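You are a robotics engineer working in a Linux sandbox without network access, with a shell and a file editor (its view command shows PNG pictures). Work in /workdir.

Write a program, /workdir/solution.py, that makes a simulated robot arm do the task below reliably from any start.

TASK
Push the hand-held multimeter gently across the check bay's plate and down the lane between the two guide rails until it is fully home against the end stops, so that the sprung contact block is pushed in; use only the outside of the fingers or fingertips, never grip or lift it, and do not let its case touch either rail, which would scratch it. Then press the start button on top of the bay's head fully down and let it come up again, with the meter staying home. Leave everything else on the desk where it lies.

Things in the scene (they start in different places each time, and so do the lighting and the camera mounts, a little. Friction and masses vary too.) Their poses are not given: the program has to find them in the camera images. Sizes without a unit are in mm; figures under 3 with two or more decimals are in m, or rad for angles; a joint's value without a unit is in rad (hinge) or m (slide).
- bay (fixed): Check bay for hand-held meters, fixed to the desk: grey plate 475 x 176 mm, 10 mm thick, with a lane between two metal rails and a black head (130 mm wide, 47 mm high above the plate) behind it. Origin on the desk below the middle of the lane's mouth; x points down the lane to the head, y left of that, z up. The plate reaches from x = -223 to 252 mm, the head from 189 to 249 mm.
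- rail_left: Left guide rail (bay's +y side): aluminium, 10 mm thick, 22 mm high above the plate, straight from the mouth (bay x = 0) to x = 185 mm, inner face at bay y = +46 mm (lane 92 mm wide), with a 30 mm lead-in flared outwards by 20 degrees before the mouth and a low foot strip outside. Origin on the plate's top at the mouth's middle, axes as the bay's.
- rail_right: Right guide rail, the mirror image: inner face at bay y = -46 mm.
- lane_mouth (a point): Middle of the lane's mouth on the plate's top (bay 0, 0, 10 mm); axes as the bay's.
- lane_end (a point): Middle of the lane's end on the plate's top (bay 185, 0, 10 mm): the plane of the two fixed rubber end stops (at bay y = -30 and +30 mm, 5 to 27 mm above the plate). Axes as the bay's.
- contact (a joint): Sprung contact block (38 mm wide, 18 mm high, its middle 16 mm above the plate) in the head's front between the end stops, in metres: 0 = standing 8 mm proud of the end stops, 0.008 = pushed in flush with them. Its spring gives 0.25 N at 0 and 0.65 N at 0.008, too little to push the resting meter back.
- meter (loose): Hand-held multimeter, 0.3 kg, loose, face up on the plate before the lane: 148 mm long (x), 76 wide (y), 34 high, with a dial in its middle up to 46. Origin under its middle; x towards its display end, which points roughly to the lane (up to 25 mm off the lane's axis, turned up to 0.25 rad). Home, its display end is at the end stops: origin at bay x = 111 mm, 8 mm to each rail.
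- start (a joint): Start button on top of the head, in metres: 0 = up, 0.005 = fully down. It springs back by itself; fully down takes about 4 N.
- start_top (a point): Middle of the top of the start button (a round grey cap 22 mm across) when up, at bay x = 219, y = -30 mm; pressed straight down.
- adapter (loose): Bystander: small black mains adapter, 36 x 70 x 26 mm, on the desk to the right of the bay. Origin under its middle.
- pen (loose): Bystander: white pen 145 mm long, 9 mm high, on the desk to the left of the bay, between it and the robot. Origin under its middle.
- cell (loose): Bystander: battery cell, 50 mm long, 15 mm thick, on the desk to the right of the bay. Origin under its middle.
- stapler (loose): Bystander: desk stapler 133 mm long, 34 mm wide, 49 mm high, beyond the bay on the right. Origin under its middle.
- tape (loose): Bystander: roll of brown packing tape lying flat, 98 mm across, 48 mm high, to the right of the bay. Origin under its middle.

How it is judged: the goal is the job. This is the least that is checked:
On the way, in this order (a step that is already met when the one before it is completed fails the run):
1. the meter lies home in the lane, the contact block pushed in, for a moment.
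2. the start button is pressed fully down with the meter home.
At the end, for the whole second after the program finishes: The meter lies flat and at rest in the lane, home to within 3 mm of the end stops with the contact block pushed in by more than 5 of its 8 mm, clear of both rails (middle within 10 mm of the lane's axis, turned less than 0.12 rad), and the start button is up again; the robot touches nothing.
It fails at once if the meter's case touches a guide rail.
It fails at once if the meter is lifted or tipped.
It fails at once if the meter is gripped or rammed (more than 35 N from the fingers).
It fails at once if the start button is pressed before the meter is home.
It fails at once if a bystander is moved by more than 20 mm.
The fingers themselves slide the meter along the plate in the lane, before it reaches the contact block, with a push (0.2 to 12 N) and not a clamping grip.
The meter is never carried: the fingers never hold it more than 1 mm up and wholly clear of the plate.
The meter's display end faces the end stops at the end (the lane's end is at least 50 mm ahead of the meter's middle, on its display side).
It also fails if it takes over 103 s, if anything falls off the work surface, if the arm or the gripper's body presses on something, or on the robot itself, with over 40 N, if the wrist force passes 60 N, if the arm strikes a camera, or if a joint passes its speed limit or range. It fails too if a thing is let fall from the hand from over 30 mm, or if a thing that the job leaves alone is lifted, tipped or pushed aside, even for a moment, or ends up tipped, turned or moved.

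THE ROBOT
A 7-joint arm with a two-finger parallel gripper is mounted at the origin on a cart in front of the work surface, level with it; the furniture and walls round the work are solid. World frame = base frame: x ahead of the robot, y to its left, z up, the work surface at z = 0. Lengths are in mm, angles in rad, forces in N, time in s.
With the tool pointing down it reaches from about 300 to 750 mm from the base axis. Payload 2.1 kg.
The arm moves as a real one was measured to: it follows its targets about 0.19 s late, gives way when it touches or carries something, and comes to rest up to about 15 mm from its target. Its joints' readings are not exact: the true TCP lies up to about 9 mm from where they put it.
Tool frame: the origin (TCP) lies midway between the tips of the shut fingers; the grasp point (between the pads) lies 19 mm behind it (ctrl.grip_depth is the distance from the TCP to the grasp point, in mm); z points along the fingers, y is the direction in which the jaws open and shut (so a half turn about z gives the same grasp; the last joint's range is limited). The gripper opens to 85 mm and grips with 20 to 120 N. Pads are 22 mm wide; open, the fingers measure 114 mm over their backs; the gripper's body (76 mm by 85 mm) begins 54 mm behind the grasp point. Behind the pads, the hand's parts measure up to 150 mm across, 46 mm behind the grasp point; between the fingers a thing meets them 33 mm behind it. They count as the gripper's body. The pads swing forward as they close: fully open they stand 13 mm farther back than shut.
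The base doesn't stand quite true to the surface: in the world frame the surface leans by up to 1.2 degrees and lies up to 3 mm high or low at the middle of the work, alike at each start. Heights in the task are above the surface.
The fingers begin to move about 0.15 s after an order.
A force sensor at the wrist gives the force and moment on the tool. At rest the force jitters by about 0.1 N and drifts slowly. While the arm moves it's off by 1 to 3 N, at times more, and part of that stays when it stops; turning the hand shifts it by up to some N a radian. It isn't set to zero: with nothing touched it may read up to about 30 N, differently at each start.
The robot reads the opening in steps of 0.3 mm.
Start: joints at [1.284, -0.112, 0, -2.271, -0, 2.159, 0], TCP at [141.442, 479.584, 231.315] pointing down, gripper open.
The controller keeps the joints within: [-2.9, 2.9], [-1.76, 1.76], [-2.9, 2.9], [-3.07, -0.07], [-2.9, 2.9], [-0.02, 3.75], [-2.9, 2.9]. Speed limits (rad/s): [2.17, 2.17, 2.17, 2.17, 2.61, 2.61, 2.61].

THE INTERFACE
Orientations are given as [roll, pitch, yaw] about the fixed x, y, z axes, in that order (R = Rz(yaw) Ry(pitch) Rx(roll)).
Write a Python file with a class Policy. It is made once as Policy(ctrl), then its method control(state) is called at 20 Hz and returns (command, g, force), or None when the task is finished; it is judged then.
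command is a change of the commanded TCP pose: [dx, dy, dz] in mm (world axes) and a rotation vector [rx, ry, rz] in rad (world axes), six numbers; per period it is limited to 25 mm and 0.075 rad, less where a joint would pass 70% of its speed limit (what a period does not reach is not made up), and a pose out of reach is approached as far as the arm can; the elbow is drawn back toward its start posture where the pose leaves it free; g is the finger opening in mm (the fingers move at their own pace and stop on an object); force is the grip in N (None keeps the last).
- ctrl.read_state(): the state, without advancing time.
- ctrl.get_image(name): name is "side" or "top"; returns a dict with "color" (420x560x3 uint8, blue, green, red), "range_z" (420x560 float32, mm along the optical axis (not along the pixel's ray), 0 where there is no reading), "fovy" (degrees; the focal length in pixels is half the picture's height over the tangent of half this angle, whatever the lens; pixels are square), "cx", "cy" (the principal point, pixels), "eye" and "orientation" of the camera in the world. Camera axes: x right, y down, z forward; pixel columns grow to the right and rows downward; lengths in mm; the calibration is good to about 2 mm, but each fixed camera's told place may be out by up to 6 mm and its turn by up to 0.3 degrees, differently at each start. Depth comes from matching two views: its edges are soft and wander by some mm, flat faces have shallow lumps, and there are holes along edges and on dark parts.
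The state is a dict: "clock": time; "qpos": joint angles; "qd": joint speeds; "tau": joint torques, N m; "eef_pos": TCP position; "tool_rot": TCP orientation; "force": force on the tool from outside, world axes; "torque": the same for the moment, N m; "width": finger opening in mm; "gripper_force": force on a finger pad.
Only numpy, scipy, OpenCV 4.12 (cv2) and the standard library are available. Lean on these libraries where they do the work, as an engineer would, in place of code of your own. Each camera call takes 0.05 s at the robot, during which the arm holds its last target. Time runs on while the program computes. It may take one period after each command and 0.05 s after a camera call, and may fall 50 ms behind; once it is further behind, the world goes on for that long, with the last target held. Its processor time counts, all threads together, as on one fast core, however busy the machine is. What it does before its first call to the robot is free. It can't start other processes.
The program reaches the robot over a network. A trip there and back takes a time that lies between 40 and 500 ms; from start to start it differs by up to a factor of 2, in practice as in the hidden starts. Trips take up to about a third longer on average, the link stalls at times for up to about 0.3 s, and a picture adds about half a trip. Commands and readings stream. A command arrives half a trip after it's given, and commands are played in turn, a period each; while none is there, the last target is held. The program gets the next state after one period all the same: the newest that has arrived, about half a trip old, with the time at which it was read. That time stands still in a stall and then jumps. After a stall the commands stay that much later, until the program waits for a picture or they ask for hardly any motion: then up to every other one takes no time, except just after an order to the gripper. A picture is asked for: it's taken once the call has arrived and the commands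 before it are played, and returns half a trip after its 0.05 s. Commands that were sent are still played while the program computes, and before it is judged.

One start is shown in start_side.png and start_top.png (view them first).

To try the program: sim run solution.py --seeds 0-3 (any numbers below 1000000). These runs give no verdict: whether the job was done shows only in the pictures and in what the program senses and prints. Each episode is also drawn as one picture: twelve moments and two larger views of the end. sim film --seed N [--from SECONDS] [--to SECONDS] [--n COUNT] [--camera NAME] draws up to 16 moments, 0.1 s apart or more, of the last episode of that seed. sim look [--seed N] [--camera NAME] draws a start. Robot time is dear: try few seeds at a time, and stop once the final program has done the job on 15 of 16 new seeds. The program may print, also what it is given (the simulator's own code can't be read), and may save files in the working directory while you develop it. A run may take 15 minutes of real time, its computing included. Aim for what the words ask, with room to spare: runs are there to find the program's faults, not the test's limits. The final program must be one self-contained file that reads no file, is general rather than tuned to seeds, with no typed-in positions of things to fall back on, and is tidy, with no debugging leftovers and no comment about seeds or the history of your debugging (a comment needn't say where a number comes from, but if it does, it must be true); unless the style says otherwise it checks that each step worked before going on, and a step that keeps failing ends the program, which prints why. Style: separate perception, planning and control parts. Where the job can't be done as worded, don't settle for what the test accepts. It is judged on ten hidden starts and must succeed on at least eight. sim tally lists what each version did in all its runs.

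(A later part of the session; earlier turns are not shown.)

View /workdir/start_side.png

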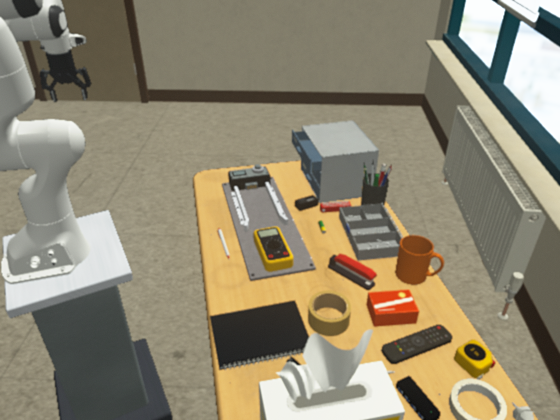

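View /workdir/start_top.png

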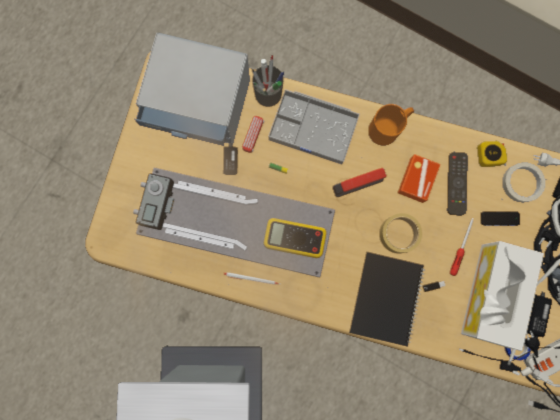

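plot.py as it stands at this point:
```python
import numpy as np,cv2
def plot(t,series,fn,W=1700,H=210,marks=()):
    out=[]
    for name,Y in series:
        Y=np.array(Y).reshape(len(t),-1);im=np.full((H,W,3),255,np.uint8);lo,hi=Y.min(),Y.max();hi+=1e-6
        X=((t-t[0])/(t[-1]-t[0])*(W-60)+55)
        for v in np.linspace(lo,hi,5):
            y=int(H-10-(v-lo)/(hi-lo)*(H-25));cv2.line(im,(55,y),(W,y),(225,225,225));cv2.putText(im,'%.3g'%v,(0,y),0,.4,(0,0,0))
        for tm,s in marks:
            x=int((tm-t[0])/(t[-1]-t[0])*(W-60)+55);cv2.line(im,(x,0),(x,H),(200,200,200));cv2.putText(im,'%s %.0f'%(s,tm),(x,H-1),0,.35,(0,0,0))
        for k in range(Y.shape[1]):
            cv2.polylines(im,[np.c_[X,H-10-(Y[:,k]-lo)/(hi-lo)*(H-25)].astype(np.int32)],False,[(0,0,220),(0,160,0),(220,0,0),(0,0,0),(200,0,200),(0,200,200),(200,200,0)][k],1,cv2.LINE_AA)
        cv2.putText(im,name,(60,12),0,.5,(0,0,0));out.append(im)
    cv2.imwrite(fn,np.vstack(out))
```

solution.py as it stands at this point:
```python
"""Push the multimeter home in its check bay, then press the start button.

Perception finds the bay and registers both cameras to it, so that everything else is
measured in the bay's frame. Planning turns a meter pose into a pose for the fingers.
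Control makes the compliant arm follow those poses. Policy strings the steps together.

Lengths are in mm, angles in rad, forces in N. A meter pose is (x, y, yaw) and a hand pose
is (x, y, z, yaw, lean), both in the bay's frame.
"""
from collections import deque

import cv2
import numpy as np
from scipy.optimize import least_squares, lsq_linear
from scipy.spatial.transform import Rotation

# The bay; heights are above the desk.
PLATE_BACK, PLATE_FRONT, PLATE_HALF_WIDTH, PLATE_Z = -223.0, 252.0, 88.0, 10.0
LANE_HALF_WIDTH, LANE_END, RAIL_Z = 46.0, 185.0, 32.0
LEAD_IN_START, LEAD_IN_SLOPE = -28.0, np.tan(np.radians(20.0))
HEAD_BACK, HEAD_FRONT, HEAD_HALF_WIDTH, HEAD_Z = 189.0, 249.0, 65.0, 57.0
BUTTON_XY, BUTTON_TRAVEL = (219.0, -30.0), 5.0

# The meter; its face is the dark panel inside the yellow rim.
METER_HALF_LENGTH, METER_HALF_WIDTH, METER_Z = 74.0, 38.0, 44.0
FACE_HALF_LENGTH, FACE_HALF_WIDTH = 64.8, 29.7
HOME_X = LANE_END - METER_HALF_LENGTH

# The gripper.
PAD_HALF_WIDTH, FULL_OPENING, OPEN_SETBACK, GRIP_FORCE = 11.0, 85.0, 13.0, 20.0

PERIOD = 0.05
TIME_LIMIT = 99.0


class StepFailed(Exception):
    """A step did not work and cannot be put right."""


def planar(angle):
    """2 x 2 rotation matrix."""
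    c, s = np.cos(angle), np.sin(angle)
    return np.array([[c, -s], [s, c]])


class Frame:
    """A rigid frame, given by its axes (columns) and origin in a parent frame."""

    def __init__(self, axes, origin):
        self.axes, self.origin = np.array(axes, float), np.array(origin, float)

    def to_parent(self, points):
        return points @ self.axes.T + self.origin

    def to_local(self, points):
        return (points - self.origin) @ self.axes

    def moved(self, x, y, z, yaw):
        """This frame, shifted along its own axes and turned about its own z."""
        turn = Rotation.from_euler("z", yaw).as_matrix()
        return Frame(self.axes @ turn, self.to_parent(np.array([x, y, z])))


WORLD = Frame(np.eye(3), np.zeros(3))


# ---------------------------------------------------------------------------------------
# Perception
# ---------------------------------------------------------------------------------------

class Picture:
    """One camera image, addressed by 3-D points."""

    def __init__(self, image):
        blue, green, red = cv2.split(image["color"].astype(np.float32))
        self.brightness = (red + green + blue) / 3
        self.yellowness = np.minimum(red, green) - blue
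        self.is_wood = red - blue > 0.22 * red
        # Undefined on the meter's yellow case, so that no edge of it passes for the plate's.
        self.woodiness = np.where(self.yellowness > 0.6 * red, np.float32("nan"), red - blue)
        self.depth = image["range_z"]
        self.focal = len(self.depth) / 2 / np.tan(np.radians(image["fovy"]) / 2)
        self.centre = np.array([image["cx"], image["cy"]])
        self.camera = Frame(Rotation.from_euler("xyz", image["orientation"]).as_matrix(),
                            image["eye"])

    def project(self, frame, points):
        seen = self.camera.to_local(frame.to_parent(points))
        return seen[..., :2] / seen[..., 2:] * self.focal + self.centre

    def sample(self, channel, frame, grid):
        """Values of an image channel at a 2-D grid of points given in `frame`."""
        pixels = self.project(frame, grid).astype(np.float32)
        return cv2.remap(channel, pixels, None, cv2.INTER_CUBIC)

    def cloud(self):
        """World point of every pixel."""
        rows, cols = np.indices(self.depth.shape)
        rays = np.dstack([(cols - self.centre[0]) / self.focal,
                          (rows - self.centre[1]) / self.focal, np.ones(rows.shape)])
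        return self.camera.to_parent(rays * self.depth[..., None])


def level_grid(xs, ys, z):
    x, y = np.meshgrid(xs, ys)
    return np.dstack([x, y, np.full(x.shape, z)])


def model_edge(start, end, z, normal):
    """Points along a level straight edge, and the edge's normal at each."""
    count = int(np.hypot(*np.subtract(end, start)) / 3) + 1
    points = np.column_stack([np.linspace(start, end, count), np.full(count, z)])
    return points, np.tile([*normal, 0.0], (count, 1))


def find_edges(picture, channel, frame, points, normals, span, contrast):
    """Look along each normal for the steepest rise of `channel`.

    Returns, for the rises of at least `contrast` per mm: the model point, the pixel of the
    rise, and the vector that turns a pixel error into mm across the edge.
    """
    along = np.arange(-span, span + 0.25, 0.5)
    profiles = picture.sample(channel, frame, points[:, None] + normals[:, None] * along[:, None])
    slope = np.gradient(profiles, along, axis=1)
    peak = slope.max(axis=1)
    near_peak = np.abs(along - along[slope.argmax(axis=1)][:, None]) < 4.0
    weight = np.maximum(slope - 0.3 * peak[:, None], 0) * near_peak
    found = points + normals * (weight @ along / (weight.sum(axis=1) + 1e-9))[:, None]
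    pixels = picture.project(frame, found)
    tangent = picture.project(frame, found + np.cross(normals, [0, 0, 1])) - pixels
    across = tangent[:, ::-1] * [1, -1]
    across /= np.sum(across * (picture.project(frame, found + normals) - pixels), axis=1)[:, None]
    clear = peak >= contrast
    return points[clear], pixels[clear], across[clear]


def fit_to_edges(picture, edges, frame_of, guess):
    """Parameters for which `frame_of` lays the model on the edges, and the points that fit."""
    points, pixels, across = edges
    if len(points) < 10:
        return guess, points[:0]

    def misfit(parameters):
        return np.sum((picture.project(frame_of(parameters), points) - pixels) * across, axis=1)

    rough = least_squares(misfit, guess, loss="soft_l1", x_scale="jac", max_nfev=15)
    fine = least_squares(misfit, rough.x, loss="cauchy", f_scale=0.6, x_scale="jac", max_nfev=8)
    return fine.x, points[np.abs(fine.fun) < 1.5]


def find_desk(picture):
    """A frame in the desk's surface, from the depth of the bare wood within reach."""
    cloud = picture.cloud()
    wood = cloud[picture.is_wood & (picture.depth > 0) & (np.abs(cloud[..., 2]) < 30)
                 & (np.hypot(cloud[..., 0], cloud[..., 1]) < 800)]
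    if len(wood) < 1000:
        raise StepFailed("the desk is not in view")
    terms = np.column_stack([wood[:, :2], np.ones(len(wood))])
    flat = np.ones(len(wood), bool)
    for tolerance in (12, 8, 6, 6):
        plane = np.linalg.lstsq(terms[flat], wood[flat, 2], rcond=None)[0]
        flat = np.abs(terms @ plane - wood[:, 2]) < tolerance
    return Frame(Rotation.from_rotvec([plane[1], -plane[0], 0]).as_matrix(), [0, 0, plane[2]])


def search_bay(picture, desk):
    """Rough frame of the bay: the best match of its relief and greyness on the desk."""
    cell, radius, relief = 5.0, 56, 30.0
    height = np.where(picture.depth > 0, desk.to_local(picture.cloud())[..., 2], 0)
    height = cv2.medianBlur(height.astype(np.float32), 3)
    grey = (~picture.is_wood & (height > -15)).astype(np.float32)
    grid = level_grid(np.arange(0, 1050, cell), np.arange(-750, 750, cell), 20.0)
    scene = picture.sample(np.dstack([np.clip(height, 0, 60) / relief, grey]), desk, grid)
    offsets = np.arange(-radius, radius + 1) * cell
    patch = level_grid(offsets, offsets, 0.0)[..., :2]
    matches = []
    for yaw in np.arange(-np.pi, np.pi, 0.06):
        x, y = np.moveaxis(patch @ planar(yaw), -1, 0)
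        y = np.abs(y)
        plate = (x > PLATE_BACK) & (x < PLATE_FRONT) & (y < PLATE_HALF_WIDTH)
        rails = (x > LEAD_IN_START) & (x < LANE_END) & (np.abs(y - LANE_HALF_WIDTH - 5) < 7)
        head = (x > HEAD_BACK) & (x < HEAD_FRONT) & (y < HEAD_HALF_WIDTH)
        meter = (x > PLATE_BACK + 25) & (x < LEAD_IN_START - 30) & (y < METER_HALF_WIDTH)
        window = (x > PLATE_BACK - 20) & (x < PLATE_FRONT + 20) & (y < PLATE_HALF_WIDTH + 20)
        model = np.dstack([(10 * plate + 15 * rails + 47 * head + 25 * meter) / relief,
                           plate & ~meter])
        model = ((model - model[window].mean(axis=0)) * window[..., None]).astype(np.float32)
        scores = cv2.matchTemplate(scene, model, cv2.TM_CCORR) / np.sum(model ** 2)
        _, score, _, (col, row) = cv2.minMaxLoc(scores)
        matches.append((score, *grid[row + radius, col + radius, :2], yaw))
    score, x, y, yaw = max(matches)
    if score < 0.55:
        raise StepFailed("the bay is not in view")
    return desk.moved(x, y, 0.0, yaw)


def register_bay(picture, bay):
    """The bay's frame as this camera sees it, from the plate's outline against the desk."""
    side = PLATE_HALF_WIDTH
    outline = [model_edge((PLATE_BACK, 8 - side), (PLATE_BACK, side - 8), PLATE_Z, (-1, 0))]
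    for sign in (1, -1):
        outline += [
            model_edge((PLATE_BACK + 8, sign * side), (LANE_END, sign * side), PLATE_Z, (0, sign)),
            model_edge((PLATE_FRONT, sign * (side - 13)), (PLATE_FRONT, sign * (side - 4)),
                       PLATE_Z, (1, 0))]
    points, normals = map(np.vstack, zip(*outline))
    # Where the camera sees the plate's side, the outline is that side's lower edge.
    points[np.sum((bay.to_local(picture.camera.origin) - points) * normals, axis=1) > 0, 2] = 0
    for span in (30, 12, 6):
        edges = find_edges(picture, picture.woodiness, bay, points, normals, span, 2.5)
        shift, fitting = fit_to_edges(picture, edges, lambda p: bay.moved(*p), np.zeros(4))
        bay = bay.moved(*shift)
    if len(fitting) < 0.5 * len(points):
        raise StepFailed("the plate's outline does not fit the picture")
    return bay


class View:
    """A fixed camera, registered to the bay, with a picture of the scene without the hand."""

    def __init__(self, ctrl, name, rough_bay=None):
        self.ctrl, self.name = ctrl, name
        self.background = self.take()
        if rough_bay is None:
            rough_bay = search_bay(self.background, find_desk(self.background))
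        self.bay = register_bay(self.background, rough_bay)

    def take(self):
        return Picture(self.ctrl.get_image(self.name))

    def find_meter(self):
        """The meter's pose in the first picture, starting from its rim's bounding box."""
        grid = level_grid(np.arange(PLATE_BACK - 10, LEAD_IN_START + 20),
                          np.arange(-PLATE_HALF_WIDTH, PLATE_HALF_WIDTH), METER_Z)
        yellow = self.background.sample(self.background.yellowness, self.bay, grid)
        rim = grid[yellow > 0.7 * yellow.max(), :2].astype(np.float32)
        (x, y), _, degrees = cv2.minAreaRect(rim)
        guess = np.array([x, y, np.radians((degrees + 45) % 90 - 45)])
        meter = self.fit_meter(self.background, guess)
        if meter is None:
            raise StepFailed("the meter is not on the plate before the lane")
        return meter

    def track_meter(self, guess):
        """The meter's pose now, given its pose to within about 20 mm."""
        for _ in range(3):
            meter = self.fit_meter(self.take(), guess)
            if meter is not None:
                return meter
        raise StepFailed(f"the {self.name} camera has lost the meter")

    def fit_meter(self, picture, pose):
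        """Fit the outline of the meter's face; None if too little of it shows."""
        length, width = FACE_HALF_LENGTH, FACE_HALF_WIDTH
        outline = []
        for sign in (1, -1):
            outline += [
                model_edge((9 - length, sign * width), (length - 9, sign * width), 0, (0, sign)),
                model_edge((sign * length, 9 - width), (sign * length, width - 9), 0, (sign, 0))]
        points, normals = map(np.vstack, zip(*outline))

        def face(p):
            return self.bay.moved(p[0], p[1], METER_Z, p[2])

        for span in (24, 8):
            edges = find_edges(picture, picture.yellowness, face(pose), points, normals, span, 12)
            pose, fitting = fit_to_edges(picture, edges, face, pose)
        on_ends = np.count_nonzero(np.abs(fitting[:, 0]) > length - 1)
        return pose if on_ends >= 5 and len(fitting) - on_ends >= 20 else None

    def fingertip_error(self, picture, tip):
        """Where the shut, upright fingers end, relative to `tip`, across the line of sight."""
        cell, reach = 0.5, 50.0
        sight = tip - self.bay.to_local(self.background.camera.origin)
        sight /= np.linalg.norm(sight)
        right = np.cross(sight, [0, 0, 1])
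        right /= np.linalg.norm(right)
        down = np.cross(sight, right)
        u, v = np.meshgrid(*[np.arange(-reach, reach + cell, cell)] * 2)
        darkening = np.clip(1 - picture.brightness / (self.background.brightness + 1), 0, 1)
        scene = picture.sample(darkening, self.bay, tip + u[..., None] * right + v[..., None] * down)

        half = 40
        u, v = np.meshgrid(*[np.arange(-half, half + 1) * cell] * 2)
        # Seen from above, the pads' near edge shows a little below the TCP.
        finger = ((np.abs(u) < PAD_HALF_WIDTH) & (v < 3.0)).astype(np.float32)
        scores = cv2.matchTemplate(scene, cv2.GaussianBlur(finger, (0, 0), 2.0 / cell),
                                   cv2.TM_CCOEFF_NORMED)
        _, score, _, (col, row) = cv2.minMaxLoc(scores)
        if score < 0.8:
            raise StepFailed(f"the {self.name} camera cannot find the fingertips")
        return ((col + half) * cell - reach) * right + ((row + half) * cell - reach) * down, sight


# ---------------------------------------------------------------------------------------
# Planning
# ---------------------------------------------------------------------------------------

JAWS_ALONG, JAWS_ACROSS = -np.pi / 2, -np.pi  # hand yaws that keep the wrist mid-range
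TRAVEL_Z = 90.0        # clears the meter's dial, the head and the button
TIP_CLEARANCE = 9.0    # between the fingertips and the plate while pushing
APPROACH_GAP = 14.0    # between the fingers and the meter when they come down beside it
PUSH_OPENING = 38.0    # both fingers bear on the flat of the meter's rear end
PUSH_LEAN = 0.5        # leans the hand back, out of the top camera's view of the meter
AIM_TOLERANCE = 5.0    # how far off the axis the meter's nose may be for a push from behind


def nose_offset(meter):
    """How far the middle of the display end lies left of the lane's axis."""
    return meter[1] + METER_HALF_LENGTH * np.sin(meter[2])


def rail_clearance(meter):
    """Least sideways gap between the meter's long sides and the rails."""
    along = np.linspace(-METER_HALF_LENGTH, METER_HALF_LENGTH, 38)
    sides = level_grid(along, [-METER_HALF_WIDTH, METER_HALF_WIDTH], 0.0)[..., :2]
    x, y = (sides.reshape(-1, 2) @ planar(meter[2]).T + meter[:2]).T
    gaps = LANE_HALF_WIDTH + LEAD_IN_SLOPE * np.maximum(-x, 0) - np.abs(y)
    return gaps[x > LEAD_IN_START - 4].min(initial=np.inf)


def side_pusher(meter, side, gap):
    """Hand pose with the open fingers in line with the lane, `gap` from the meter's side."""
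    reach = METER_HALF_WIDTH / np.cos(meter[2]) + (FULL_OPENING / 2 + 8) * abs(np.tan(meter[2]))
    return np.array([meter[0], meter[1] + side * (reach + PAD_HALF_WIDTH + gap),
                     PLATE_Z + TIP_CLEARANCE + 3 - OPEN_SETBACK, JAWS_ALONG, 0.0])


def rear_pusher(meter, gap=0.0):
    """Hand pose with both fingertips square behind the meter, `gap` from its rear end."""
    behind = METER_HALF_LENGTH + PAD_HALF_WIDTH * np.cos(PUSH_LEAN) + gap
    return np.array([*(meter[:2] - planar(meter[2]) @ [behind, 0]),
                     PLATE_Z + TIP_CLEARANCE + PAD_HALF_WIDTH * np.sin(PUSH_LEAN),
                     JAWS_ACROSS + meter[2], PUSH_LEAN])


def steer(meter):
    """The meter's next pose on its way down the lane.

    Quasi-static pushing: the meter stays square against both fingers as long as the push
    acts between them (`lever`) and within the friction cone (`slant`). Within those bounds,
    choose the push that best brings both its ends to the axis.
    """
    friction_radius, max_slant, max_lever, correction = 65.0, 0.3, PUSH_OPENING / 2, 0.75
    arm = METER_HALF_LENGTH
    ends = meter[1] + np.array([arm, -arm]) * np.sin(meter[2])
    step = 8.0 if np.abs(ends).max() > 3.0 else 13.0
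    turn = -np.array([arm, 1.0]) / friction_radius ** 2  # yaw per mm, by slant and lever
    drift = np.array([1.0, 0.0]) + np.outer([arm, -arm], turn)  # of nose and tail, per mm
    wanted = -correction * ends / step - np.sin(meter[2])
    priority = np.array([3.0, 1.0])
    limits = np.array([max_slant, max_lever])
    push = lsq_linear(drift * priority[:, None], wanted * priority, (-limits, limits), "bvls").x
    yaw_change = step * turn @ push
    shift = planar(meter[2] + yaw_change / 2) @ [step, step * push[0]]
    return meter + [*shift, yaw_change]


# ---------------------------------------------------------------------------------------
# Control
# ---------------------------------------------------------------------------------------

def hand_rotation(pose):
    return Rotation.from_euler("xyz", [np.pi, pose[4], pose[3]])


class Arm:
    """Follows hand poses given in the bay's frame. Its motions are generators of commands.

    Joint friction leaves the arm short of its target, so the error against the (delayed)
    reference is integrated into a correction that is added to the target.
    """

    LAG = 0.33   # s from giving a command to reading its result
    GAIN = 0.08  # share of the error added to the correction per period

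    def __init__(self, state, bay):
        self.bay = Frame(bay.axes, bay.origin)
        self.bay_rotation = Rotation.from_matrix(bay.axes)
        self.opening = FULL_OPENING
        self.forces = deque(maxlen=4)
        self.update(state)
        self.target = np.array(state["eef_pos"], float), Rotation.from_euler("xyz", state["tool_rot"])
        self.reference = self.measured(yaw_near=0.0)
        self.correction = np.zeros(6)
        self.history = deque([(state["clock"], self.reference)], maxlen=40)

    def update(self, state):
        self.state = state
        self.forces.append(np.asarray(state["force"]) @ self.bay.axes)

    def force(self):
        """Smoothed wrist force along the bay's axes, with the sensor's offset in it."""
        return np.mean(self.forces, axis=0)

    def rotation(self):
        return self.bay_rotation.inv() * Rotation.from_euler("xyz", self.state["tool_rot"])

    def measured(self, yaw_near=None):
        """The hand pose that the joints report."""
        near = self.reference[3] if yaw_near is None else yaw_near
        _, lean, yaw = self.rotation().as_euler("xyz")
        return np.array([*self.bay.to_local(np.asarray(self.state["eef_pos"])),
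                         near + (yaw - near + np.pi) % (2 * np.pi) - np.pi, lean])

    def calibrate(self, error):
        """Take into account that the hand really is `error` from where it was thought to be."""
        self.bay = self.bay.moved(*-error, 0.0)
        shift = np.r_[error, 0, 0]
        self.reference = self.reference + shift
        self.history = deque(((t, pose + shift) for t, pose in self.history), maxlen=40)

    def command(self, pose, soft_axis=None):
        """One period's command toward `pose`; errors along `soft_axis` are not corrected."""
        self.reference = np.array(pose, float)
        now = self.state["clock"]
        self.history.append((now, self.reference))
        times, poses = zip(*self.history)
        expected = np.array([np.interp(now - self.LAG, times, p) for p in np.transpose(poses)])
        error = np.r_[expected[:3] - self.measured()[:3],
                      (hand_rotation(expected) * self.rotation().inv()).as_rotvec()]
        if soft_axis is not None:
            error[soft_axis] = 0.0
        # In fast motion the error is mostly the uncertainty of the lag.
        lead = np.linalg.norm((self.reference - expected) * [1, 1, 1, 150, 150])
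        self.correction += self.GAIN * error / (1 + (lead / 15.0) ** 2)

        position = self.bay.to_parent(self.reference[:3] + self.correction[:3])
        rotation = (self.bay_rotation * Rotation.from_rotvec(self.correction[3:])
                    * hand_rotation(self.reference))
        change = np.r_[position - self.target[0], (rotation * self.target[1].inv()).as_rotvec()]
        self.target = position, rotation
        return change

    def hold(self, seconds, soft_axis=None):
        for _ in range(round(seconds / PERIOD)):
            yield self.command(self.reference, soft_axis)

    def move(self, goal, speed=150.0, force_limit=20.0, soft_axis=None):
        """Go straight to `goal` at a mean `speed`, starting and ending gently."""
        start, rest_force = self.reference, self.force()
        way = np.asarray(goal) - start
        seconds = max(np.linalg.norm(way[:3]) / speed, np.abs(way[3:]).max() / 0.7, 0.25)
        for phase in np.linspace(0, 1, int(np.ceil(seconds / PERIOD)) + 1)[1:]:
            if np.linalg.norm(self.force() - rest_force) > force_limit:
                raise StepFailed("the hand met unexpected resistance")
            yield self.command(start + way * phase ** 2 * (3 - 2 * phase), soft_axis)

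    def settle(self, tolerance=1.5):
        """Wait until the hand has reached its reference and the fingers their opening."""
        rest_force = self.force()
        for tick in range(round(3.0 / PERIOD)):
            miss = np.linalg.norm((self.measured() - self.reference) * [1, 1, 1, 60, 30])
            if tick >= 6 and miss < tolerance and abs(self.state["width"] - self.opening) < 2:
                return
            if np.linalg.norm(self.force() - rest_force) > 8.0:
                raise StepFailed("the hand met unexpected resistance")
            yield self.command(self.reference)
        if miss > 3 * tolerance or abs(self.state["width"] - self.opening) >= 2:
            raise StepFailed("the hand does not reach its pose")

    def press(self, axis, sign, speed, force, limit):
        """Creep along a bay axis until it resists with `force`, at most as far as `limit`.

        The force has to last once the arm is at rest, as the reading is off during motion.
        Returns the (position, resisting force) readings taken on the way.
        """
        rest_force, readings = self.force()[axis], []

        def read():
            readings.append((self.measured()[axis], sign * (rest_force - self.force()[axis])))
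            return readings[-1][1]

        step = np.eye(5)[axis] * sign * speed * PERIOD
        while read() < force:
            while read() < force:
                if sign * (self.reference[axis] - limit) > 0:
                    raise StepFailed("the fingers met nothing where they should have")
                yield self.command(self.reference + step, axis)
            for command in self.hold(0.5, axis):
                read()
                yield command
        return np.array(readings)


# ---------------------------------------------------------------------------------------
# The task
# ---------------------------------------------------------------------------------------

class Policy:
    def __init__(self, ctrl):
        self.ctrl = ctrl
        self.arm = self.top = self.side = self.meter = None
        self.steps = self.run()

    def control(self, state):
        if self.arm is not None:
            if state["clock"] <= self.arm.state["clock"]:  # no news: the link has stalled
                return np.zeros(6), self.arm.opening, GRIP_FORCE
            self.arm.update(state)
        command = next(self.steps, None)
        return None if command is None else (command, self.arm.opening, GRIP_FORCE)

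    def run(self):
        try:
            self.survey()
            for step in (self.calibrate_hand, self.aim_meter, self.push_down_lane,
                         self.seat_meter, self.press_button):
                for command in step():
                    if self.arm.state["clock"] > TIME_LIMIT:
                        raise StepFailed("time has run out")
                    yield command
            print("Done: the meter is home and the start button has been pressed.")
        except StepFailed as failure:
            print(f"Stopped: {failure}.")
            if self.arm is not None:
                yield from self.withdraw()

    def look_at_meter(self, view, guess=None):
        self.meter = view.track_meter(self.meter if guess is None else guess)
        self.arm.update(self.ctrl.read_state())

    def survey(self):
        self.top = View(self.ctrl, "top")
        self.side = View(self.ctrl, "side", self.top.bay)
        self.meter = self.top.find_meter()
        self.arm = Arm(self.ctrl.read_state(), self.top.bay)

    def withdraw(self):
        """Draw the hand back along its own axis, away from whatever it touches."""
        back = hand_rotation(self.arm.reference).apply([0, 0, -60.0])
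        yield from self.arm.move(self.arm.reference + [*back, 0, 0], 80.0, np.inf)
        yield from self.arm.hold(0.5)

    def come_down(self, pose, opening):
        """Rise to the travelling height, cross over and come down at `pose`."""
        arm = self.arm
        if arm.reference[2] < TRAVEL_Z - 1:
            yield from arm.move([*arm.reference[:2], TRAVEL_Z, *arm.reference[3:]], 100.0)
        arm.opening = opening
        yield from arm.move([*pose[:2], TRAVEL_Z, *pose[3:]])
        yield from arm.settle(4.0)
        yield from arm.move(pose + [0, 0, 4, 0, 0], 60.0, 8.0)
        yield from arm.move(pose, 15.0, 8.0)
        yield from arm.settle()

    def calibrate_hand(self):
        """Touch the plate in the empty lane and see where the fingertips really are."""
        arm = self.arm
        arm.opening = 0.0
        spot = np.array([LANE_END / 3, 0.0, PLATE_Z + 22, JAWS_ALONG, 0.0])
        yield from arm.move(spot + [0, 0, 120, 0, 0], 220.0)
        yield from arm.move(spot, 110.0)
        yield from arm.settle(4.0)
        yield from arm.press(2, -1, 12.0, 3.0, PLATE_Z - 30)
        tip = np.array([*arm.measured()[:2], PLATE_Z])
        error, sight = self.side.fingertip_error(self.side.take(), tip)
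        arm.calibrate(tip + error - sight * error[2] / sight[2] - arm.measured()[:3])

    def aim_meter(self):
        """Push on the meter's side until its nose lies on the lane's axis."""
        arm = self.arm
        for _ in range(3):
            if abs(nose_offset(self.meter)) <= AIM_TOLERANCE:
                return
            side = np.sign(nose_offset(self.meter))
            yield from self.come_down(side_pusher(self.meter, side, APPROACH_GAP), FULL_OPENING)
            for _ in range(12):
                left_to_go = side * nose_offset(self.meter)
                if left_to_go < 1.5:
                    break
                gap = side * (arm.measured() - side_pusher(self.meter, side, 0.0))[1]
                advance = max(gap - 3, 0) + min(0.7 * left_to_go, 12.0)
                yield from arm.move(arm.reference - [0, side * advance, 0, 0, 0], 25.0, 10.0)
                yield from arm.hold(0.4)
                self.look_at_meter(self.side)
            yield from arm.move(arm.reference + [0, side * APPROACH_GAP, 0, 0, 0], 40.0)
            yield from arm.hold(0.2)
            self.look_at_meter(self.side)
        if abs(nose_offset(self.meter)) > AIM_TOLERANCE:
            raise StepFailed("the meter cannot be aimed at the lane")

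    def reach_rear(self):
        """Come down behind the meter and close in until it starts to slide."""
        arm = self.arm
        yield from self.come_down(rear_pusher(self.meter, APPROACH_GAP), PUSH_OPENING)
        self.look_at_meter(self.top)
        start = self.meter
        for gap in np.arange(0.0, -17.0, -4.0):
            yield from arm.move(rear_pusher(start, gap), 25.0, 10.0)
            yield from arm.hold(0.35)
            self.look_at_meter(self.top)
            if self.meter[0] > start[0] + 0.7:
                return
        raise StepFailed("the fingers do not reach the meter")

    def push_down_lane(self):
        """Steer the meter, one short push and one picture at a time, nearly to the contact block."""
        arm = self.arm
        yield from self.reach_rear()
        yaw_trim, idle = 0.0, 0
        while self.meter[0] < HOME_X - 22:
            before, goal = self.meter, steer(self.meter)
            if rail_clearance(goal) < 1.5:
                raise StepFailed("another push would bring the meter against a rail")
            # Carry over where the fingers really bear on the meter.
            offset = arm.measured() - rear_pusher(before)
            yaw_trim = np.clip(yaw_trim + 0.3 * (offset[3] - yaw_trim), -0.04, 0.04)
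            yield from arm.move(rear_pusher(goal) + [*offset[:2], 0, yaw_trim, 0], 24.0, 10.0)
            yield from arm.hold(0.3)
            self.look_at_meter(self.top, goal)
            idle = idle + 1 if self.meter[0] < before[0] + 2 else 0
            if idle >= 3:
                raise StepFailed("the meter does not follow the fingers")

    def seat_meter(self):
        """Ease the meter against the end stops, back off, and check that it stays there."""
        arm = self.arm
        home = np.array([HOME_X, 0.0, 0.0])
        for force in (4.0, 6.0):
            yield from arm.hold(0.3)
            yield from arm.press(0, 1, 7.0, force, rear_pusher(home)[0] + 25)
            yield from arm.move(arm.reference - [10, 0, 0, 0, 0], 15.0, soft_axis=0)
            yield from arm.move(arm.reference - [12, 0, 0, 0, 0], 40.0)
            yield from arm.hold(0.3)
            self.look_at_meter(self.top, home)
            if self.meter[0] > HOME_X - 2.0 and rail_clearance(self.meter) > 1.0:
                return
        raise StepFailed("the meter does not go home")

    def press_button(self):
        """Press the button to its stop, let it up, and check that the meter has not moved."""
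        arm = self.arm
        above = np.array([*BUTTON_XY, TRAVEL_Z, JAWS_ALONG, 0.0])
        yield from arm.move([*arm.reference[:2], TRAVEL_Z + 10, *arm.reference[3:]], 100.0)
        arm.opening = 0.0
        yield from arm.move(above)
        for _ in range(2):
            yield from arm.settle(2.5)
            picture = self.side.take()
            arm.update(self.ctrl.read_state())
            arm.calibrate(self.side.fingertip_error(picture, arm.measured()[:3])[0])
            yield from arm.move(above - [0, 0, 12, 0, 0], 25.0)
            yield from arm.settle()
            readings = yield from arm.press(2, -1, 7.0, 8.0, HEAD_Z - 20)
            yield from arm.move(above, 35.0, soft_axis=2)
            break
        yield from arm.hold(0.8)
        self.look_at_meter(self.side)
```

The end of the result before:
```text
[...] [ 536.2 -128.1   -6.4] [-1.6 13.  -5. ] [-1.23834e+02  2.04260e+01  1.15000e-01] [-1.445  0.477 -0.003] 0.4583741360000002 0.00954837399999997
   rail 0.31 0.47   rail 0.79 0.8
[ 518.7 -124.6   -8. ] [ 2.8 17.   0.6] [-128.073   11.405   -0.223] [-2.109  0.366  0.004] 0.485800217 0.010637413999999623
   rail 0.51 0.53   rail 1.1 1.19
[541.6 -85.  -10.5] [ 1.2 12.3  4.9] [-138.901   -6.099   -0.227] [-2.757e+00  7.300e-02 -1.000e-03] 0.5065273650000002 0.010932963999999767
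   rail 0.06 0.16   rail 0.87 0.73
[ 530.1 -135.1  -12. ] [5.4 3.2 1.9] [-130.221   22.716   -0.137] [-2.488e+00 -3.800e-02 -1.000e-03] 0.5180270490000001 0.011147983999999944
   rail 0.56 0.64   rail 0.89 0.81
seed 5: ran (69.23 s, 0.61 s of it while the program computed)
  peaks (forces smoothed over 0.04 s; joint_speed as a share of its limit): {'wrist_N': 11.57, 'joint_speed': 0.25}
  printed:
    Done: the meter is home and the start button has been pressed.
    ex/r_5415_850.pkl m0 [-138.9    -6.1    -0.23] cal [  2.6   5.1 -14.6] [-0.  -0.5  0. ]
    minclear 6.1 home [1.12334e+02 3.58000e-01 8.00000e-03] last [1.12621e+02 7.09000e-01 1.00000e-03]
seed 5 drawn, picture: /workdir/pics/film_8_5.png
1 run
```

```bash
cd /workdir; cat > an.py <<'E'
import sys,pickle,numpy as np,cv2,solution as S;from plot import plot
np.set_printoptions(suppress=True,linewidth=200)
d=pickle.load(open(sys.argv[1],'rb'));log=d['log']
t=np.array([l[1]['clock'] for l in log]);M=np.array([l[2] for l in log]);R=np.array([l[3] for l in log]);F=np.array([l[4] for l in log]);F-=F[0]
marks=[(t[i],log[i][0]) for i in range(len(log)) if i==0 or log[i][0]!=log[i-1][0]]
plot(t,[('y',np.clip(np.c_[M[:,1],R[:,1]],-20,20)),('z',np.clip(np.c_[M[:,2],R[:,2]],-5,40)),('yaw',np.clip(np.c_[M[:,3],R[:,3]]+np.pi,-.2,.2)),('F',F),('corr',[l[5]*[1,1,1,200,200,200] for l in log]),('q',[l[1]['qpos'] for l in log])],'a.png',H=220,marks=marks)
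for c,tag,v,m,h,g in d['looks']:
    off=(h-S.rear_pusher(m)) if v=='top' else h
    print('%.1f'%c,tag,v,m.round(3),'hand',off.round(2),'goal',None if g is None else g.round(3),'clr %.1f'%S.rail_clearance(m))
k=[i for i,l in enumerate(log) if l[0]=='press_button' and l[2][2]<76]
print(np.c_[t[k],M[k,:3],R[k,2],F[k]][::2].round(1))
print('gripforce',max(l[1]['gripper_force'] for l in log if l[0] in('push','seat_meter','reach_rear')))
P=d['pics'][2:];tiles=[]
idx=sorted(set(np.linspace(0,len(P)-1,12).astype(int))|{len(P)-2,len(P)-3,1})[:15]
for i in idx:
    tag,n,im,st=P[i];im['range_z']=np.zeros((420,560));p=S.Picture(im);uv=p.project(S.WORLD,st['eef_pos'])
    c=cv2.resize(cv2.getRectSubPix(im['color'],(120,120),(float(uv[0])-(25 if n=='top' else 0),float(uv[1]))),None,fx=3,fy=3,interpolation=cv2.INTER_CUBIC);cv2.putText(c,tag,(5,20),0,.6,(255,0,0),2);tiles.append(c)
while len(tiles)%5:tiles.append(tiles[0]*0)
cv2.imwrite('b.png',np.vstack([np.hstack(tiles[i:i+5]) for i in range(0,len(tiles),5)]))
E
python3 an.py ex/r_5415_850.pkl
```

View /workdir/a.png

View /workdir/b.png

View /workdir/pics/film_8_5.png

```text
13.8 aim_meter side [-141.693   -4.367   -0.195] hand [-137.7   -62.09    6.84   -1.57   -0.  ] goal None clr inf
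14.9 aim_meter side [-145.234    5.829   -0.078] hand [-137.9   -46.47    9.14   -1.57    0.  ] goal None clr inf
15.8 aim_meter side [-145.703    6.076   -0.074] hand [-139.15  -55.4    14.95   -1.56   -0.02] goal None clr inf
23.1 reach_rear top [-143.174    5.856   -0.074] hand [-17.02   0.29  -0.06   0.01   0.  ] goal None clr inf
24.4 reach_rear top [-142.673    5.803   -0.077] hand [-2.19 -2.96 -2.37  0.   -0.  ] goal None clr inf
25.2 reach_rear top [-138.271    5.113   -0.091] hand [-1.74 -2.87 -3.46  0.02  0.  ] goal None clr inf
26.2 push top [-130.629    5.769   -0.049] hand [-1.87 -4.79 -0.37  0.02 -0.01] goal [-130.43     2.233   -0.03 ] clr inf
27.1 push top [-124.499    5.025   -0.04 ] hand [-1.8  -6.4   2.01  0.02 -0.01] goal [-122.728    3.059   -0.029] clr inf
27.9 push top [-116.58     2.652   -0.019] hand [-1.6  -6.49  1.83  0.01 -0.  ] goal [-116.576    2.382   -0.021] clr inf
28.8 push top [-108.006    0.117   -0.001] hand [-1.64 -6.27  0.98  0.01  0.  ] goal [-108.603    0.721   -0.005] clr inf
29.9 push top [-94.081  -0.652   0.003] hand [-1.51 -6.33  0.48  0.01  0.01] goal [-95.006   0.033  -0.   ] clr 14.8
31.0 push top [-80.787   0.144   0.009] hand [-1.48 -6.06 -1.74  0.01  0.  ] goal [-81.082  -0.176   0.001] clr 9.8
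32.2 push top [-66.958  -1.193   0.001] hand [-1.47 -5.84 -3.76  0.01 -0.  ] goal [-67.786  -0.009   0.002] clr 6.8
33.3 push top [-52.514  -0.47   -0.002] hand [-1.45 -5.75 -0.35  0.02 -0.  ] goal [-53.958  -0.301   0.   ] clr 7.4
34.6 push top [-38.639  -0.301  -0.007] hand [-1.43 -6.08  0.04  0.02 -0.  ] goal [-39.514  -0.108  -0.   ] clr 7.2
35.7 push top [-24.706  -0.35   -0.006] hand [-1.26 -6.12  0.04  0.02 -0.  ] goal [-25.638  -0.043  -0.002] clr 7.2
36.8 push top [-10.608  -0.257  -0.002] hand [-1.21 -6.06  0.05  0.02 -0.  ] goal [-11.705  -0.061  -0.001] clr 7.6
38.3 push top [ 3.247 -0.169 -0.002] hand [-0.6  -6.15  0.07  0.02  0.  ] goal [ 2.392 -0.054 -0.001] clr 7.6
39.5 push top [18.234 -0.108 -0.002] hand [-0.93 -6.33  0.12  0.02 -0.  ] goal [16.247 -0.03  -0.001] clr 7.7
40.7 push top [32.335 -0.103 -0.   ] hand [-0.99 -6.32  0.12  0.02 -0.  ] goal [31.234 -0.017 -0.001] clr 7.9
41.8 push top [46.4    0.144  0.001] hand [-0.85 -6.28  0.14  0.02 -0.  ] goal [45.335 -0.024 -0.   ] clr 7.8
42.9 push top [60.52   0.703 -0.   ] hand [-0.75 -6.52  0.24  0.02 -0.  ] goal [59.4    0.031  0.   ] clr 7.3
44.0 push top [74.394  0.976  0.002] hand [-0.65 -6.38  0.75  0.02 -0.  ] goal [73.52   0.177 -0.   ] clr 6.9
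45.1 push top [88.155  1.184  0.002] hand [-0.65 -6.33  1.5   0.02 -0.  ] goal [87.395  0.235  0.   ] clr 6.7
46.3 push top [101.748   1.87   -0.001] hand [-0.76 -6.49  2.17  0.02 -0.  ] goal [101.156   0.288   0.   ] clr 6.1
51.8 seat_meter top [112.334   0.358   0.008] hand [-5.61 -6.62 -2.18 -0.01  0.  ] goal [111.   0.   0.] clr 7.0
67.8 press_button side [112.621   0.709   0.001] hand [218.29 -29.47  90.42  -1.57   0.  ] goal None clr 7.2
[[ 51.6  23.1  -6.9  22.1  25.1  -0.8  -0.6  -0.2]
 [ 51.9  22.8  -7.1  22.1  31.3  -1.1  -0.4  -0.2]
 [ 52.   22.7  -7.1  22.1  41.8  -0.9  -0.6  -0.2]
 [ 52.1  22.6  -7.1  22.1  55.1  -1.   -0.3  -0.2]
 [ 52.2  22.4  -8.   22.7  69.2  -1.4  -0.3  -0.6]
 [ 52.3  21.9 -10.4  26.5  82.4  -1.4  -0.9  -2. ]
 [ 52.4  22.4 -12.7  35.6  93.   -0.7  -0.6  -0.8]
 [ 52.5  23.4 -15.2  49.5  99.1  -1.6  -0.2  -0.4]
 [ 52.6  24.4 -17.7  65.5 100.   -2.   -0.2  -0.8]
 [ 62.  220.3 -31.4  75.9  68.6   1.5  -2.4   2.8]
 [ 62.1 220.3 -31.4  75.8  67.9   1.2  -2.2   2.9]
 [ 62.2 220.  -31.2  75.6  67.2   1.6  -2.3   2.7]
 [ 62.3 219.8 -31.   75.3  66.5   1.8  -2.5   2.9]
 [ 62.4 219.7 -30.9  75.2  65.8   1.9  -2.5   3.2]
 [ 62.5 219.6 -30.8  75.   65.1   1.8  -2.5   3.4]
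 [ 62.6 219.5 -30.6  74.9  64.4   1.9  -2.5   3.5]
 [ 62.6 219.3 -30.5  74.7  63.7   1.8  -2.5   3.6]
 [ 62.8 219.2 -30.4  74.6  63.    2.1  -2.9   3.6]
 [ 62.9 219.2 -30.3  74.5  62.3   2.   -3.1   3.9]
 [ 63.  219.  -30.2  74.3  61.6   2.   -3.1   3.8]
 [ 63.1 219.  -30.1  74.2  60.9   1.9  -3.2   4. ]
 [ 63.2 218.8 -30.   74.   60.2   1.9  -3.3   4. ]
 [ 63.3 218.7 -29.9  73.9  59.5   2.   -3.3   4.2]
 [ 63.4 218.7 -29.9  73.9  58.8   1.9  -3.2   4.5]
 [ 63.4 218.7 -29.9  73.9  58.1   1.9  -3.1   5. ]
 [ 63.6 218.7 -29.9  73.8  57.4   2.   -3.3   5.3]
 [ 63.7 218.7 -29.8  73.8  56.7   1.9  -3.1   5.7]
 [ 63.8 218.7 -29.9  73.8  56.    1.8  -3.2   6.1]
 [ 63.9 218.7 -29.8  73.8  55.3   1.9  -3.1   6.3]
 [ 64.  218.7 -29.8  73.8  54.6   1.9  -3.1   6.7]
 [ 64.1 218.7 -29.8  73.7  53.9   1.8  -3.1   7.1]
 [ 64.2 218.7 -29.9  73.8  53.2   1.7  -3.1   7.4]
 [ 64.3 218.7 -29.8  73.7  52.5   1.8  -3.    7.8]
 [ 64.4 218.7 -29.8  73.7  51.8   1.7  -3.    8.2]
 [ 64.4 218.7 -29.8  73.7  51.1   1.8  -3.    8.6]
 [ 64.6 218.7 -29.8  73.7  50.4   1.6  -2.9   9. ]
 [ 64.7 218.7 -29.8  73.6  49.7   1.6  -2.9   9.5]
 [ 64.8 218.7 -29.8  73.6  49.    1.6  -2.7   9.9]
 [ 64.9 218.7 -29.8  73.6  48.3   1.6  -2.9  10.2]
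 [ 65.  218.7 -29.8  73.6  47.9   1.7  -2.8  10.4]
 [ 65.1 218.8 -29.7  73.6  47.9   1.6  -2.8  11. ]
 [ 65.2 218.7 -29.8  73.5  47.9   1.7  -2.8  11.3]
 [ 65.3 218.7 -29.8  73.5  47.9   1.7  -2.8  11.4]
 [ 65.4 218.7 -29.8  73.5  47.9   1.7  -2.7  11.5]
 [ 65.5 218.7 -29.7  73.5  48.1   1.6  -2.8  11.6]
 [ 65.6 218.7 -29.8  73.5  49.6   1.5  -2.6  11.7]
 [ 65.7 218.7 -29.8  73.5  52.3   1.4  -2.5  11.7]
 [ 65.8 218.7 -29.8  73.5  56.    1.3  -2.4  11.7]
 [ 65.8 218.7 -29.8  73.6  60.3   1.2  -2.1  11.4]
 [ 66.  218.7 -29.8  73.6  65.2   0.9  -1.7  10.9]
 [ 66.1 218.8 -29.9  73.7  70.2   0.5  -1.1  10.2]
 [ 66.2 218.8 -30.   73.7  75.2   0.1  -0.5   9.4]
 [ 66.2 218.9 -30.   73.9  79.8   0.6  -1.1   6.6]
 [ 66.4 218.8 -30.   74.   83.9   1.2  -2.    3.8]
 [ 66.5 218.9 -30.   74.8  87.1   0.7  -1.2   3.7]]
gripforce 2.906391655560583
```

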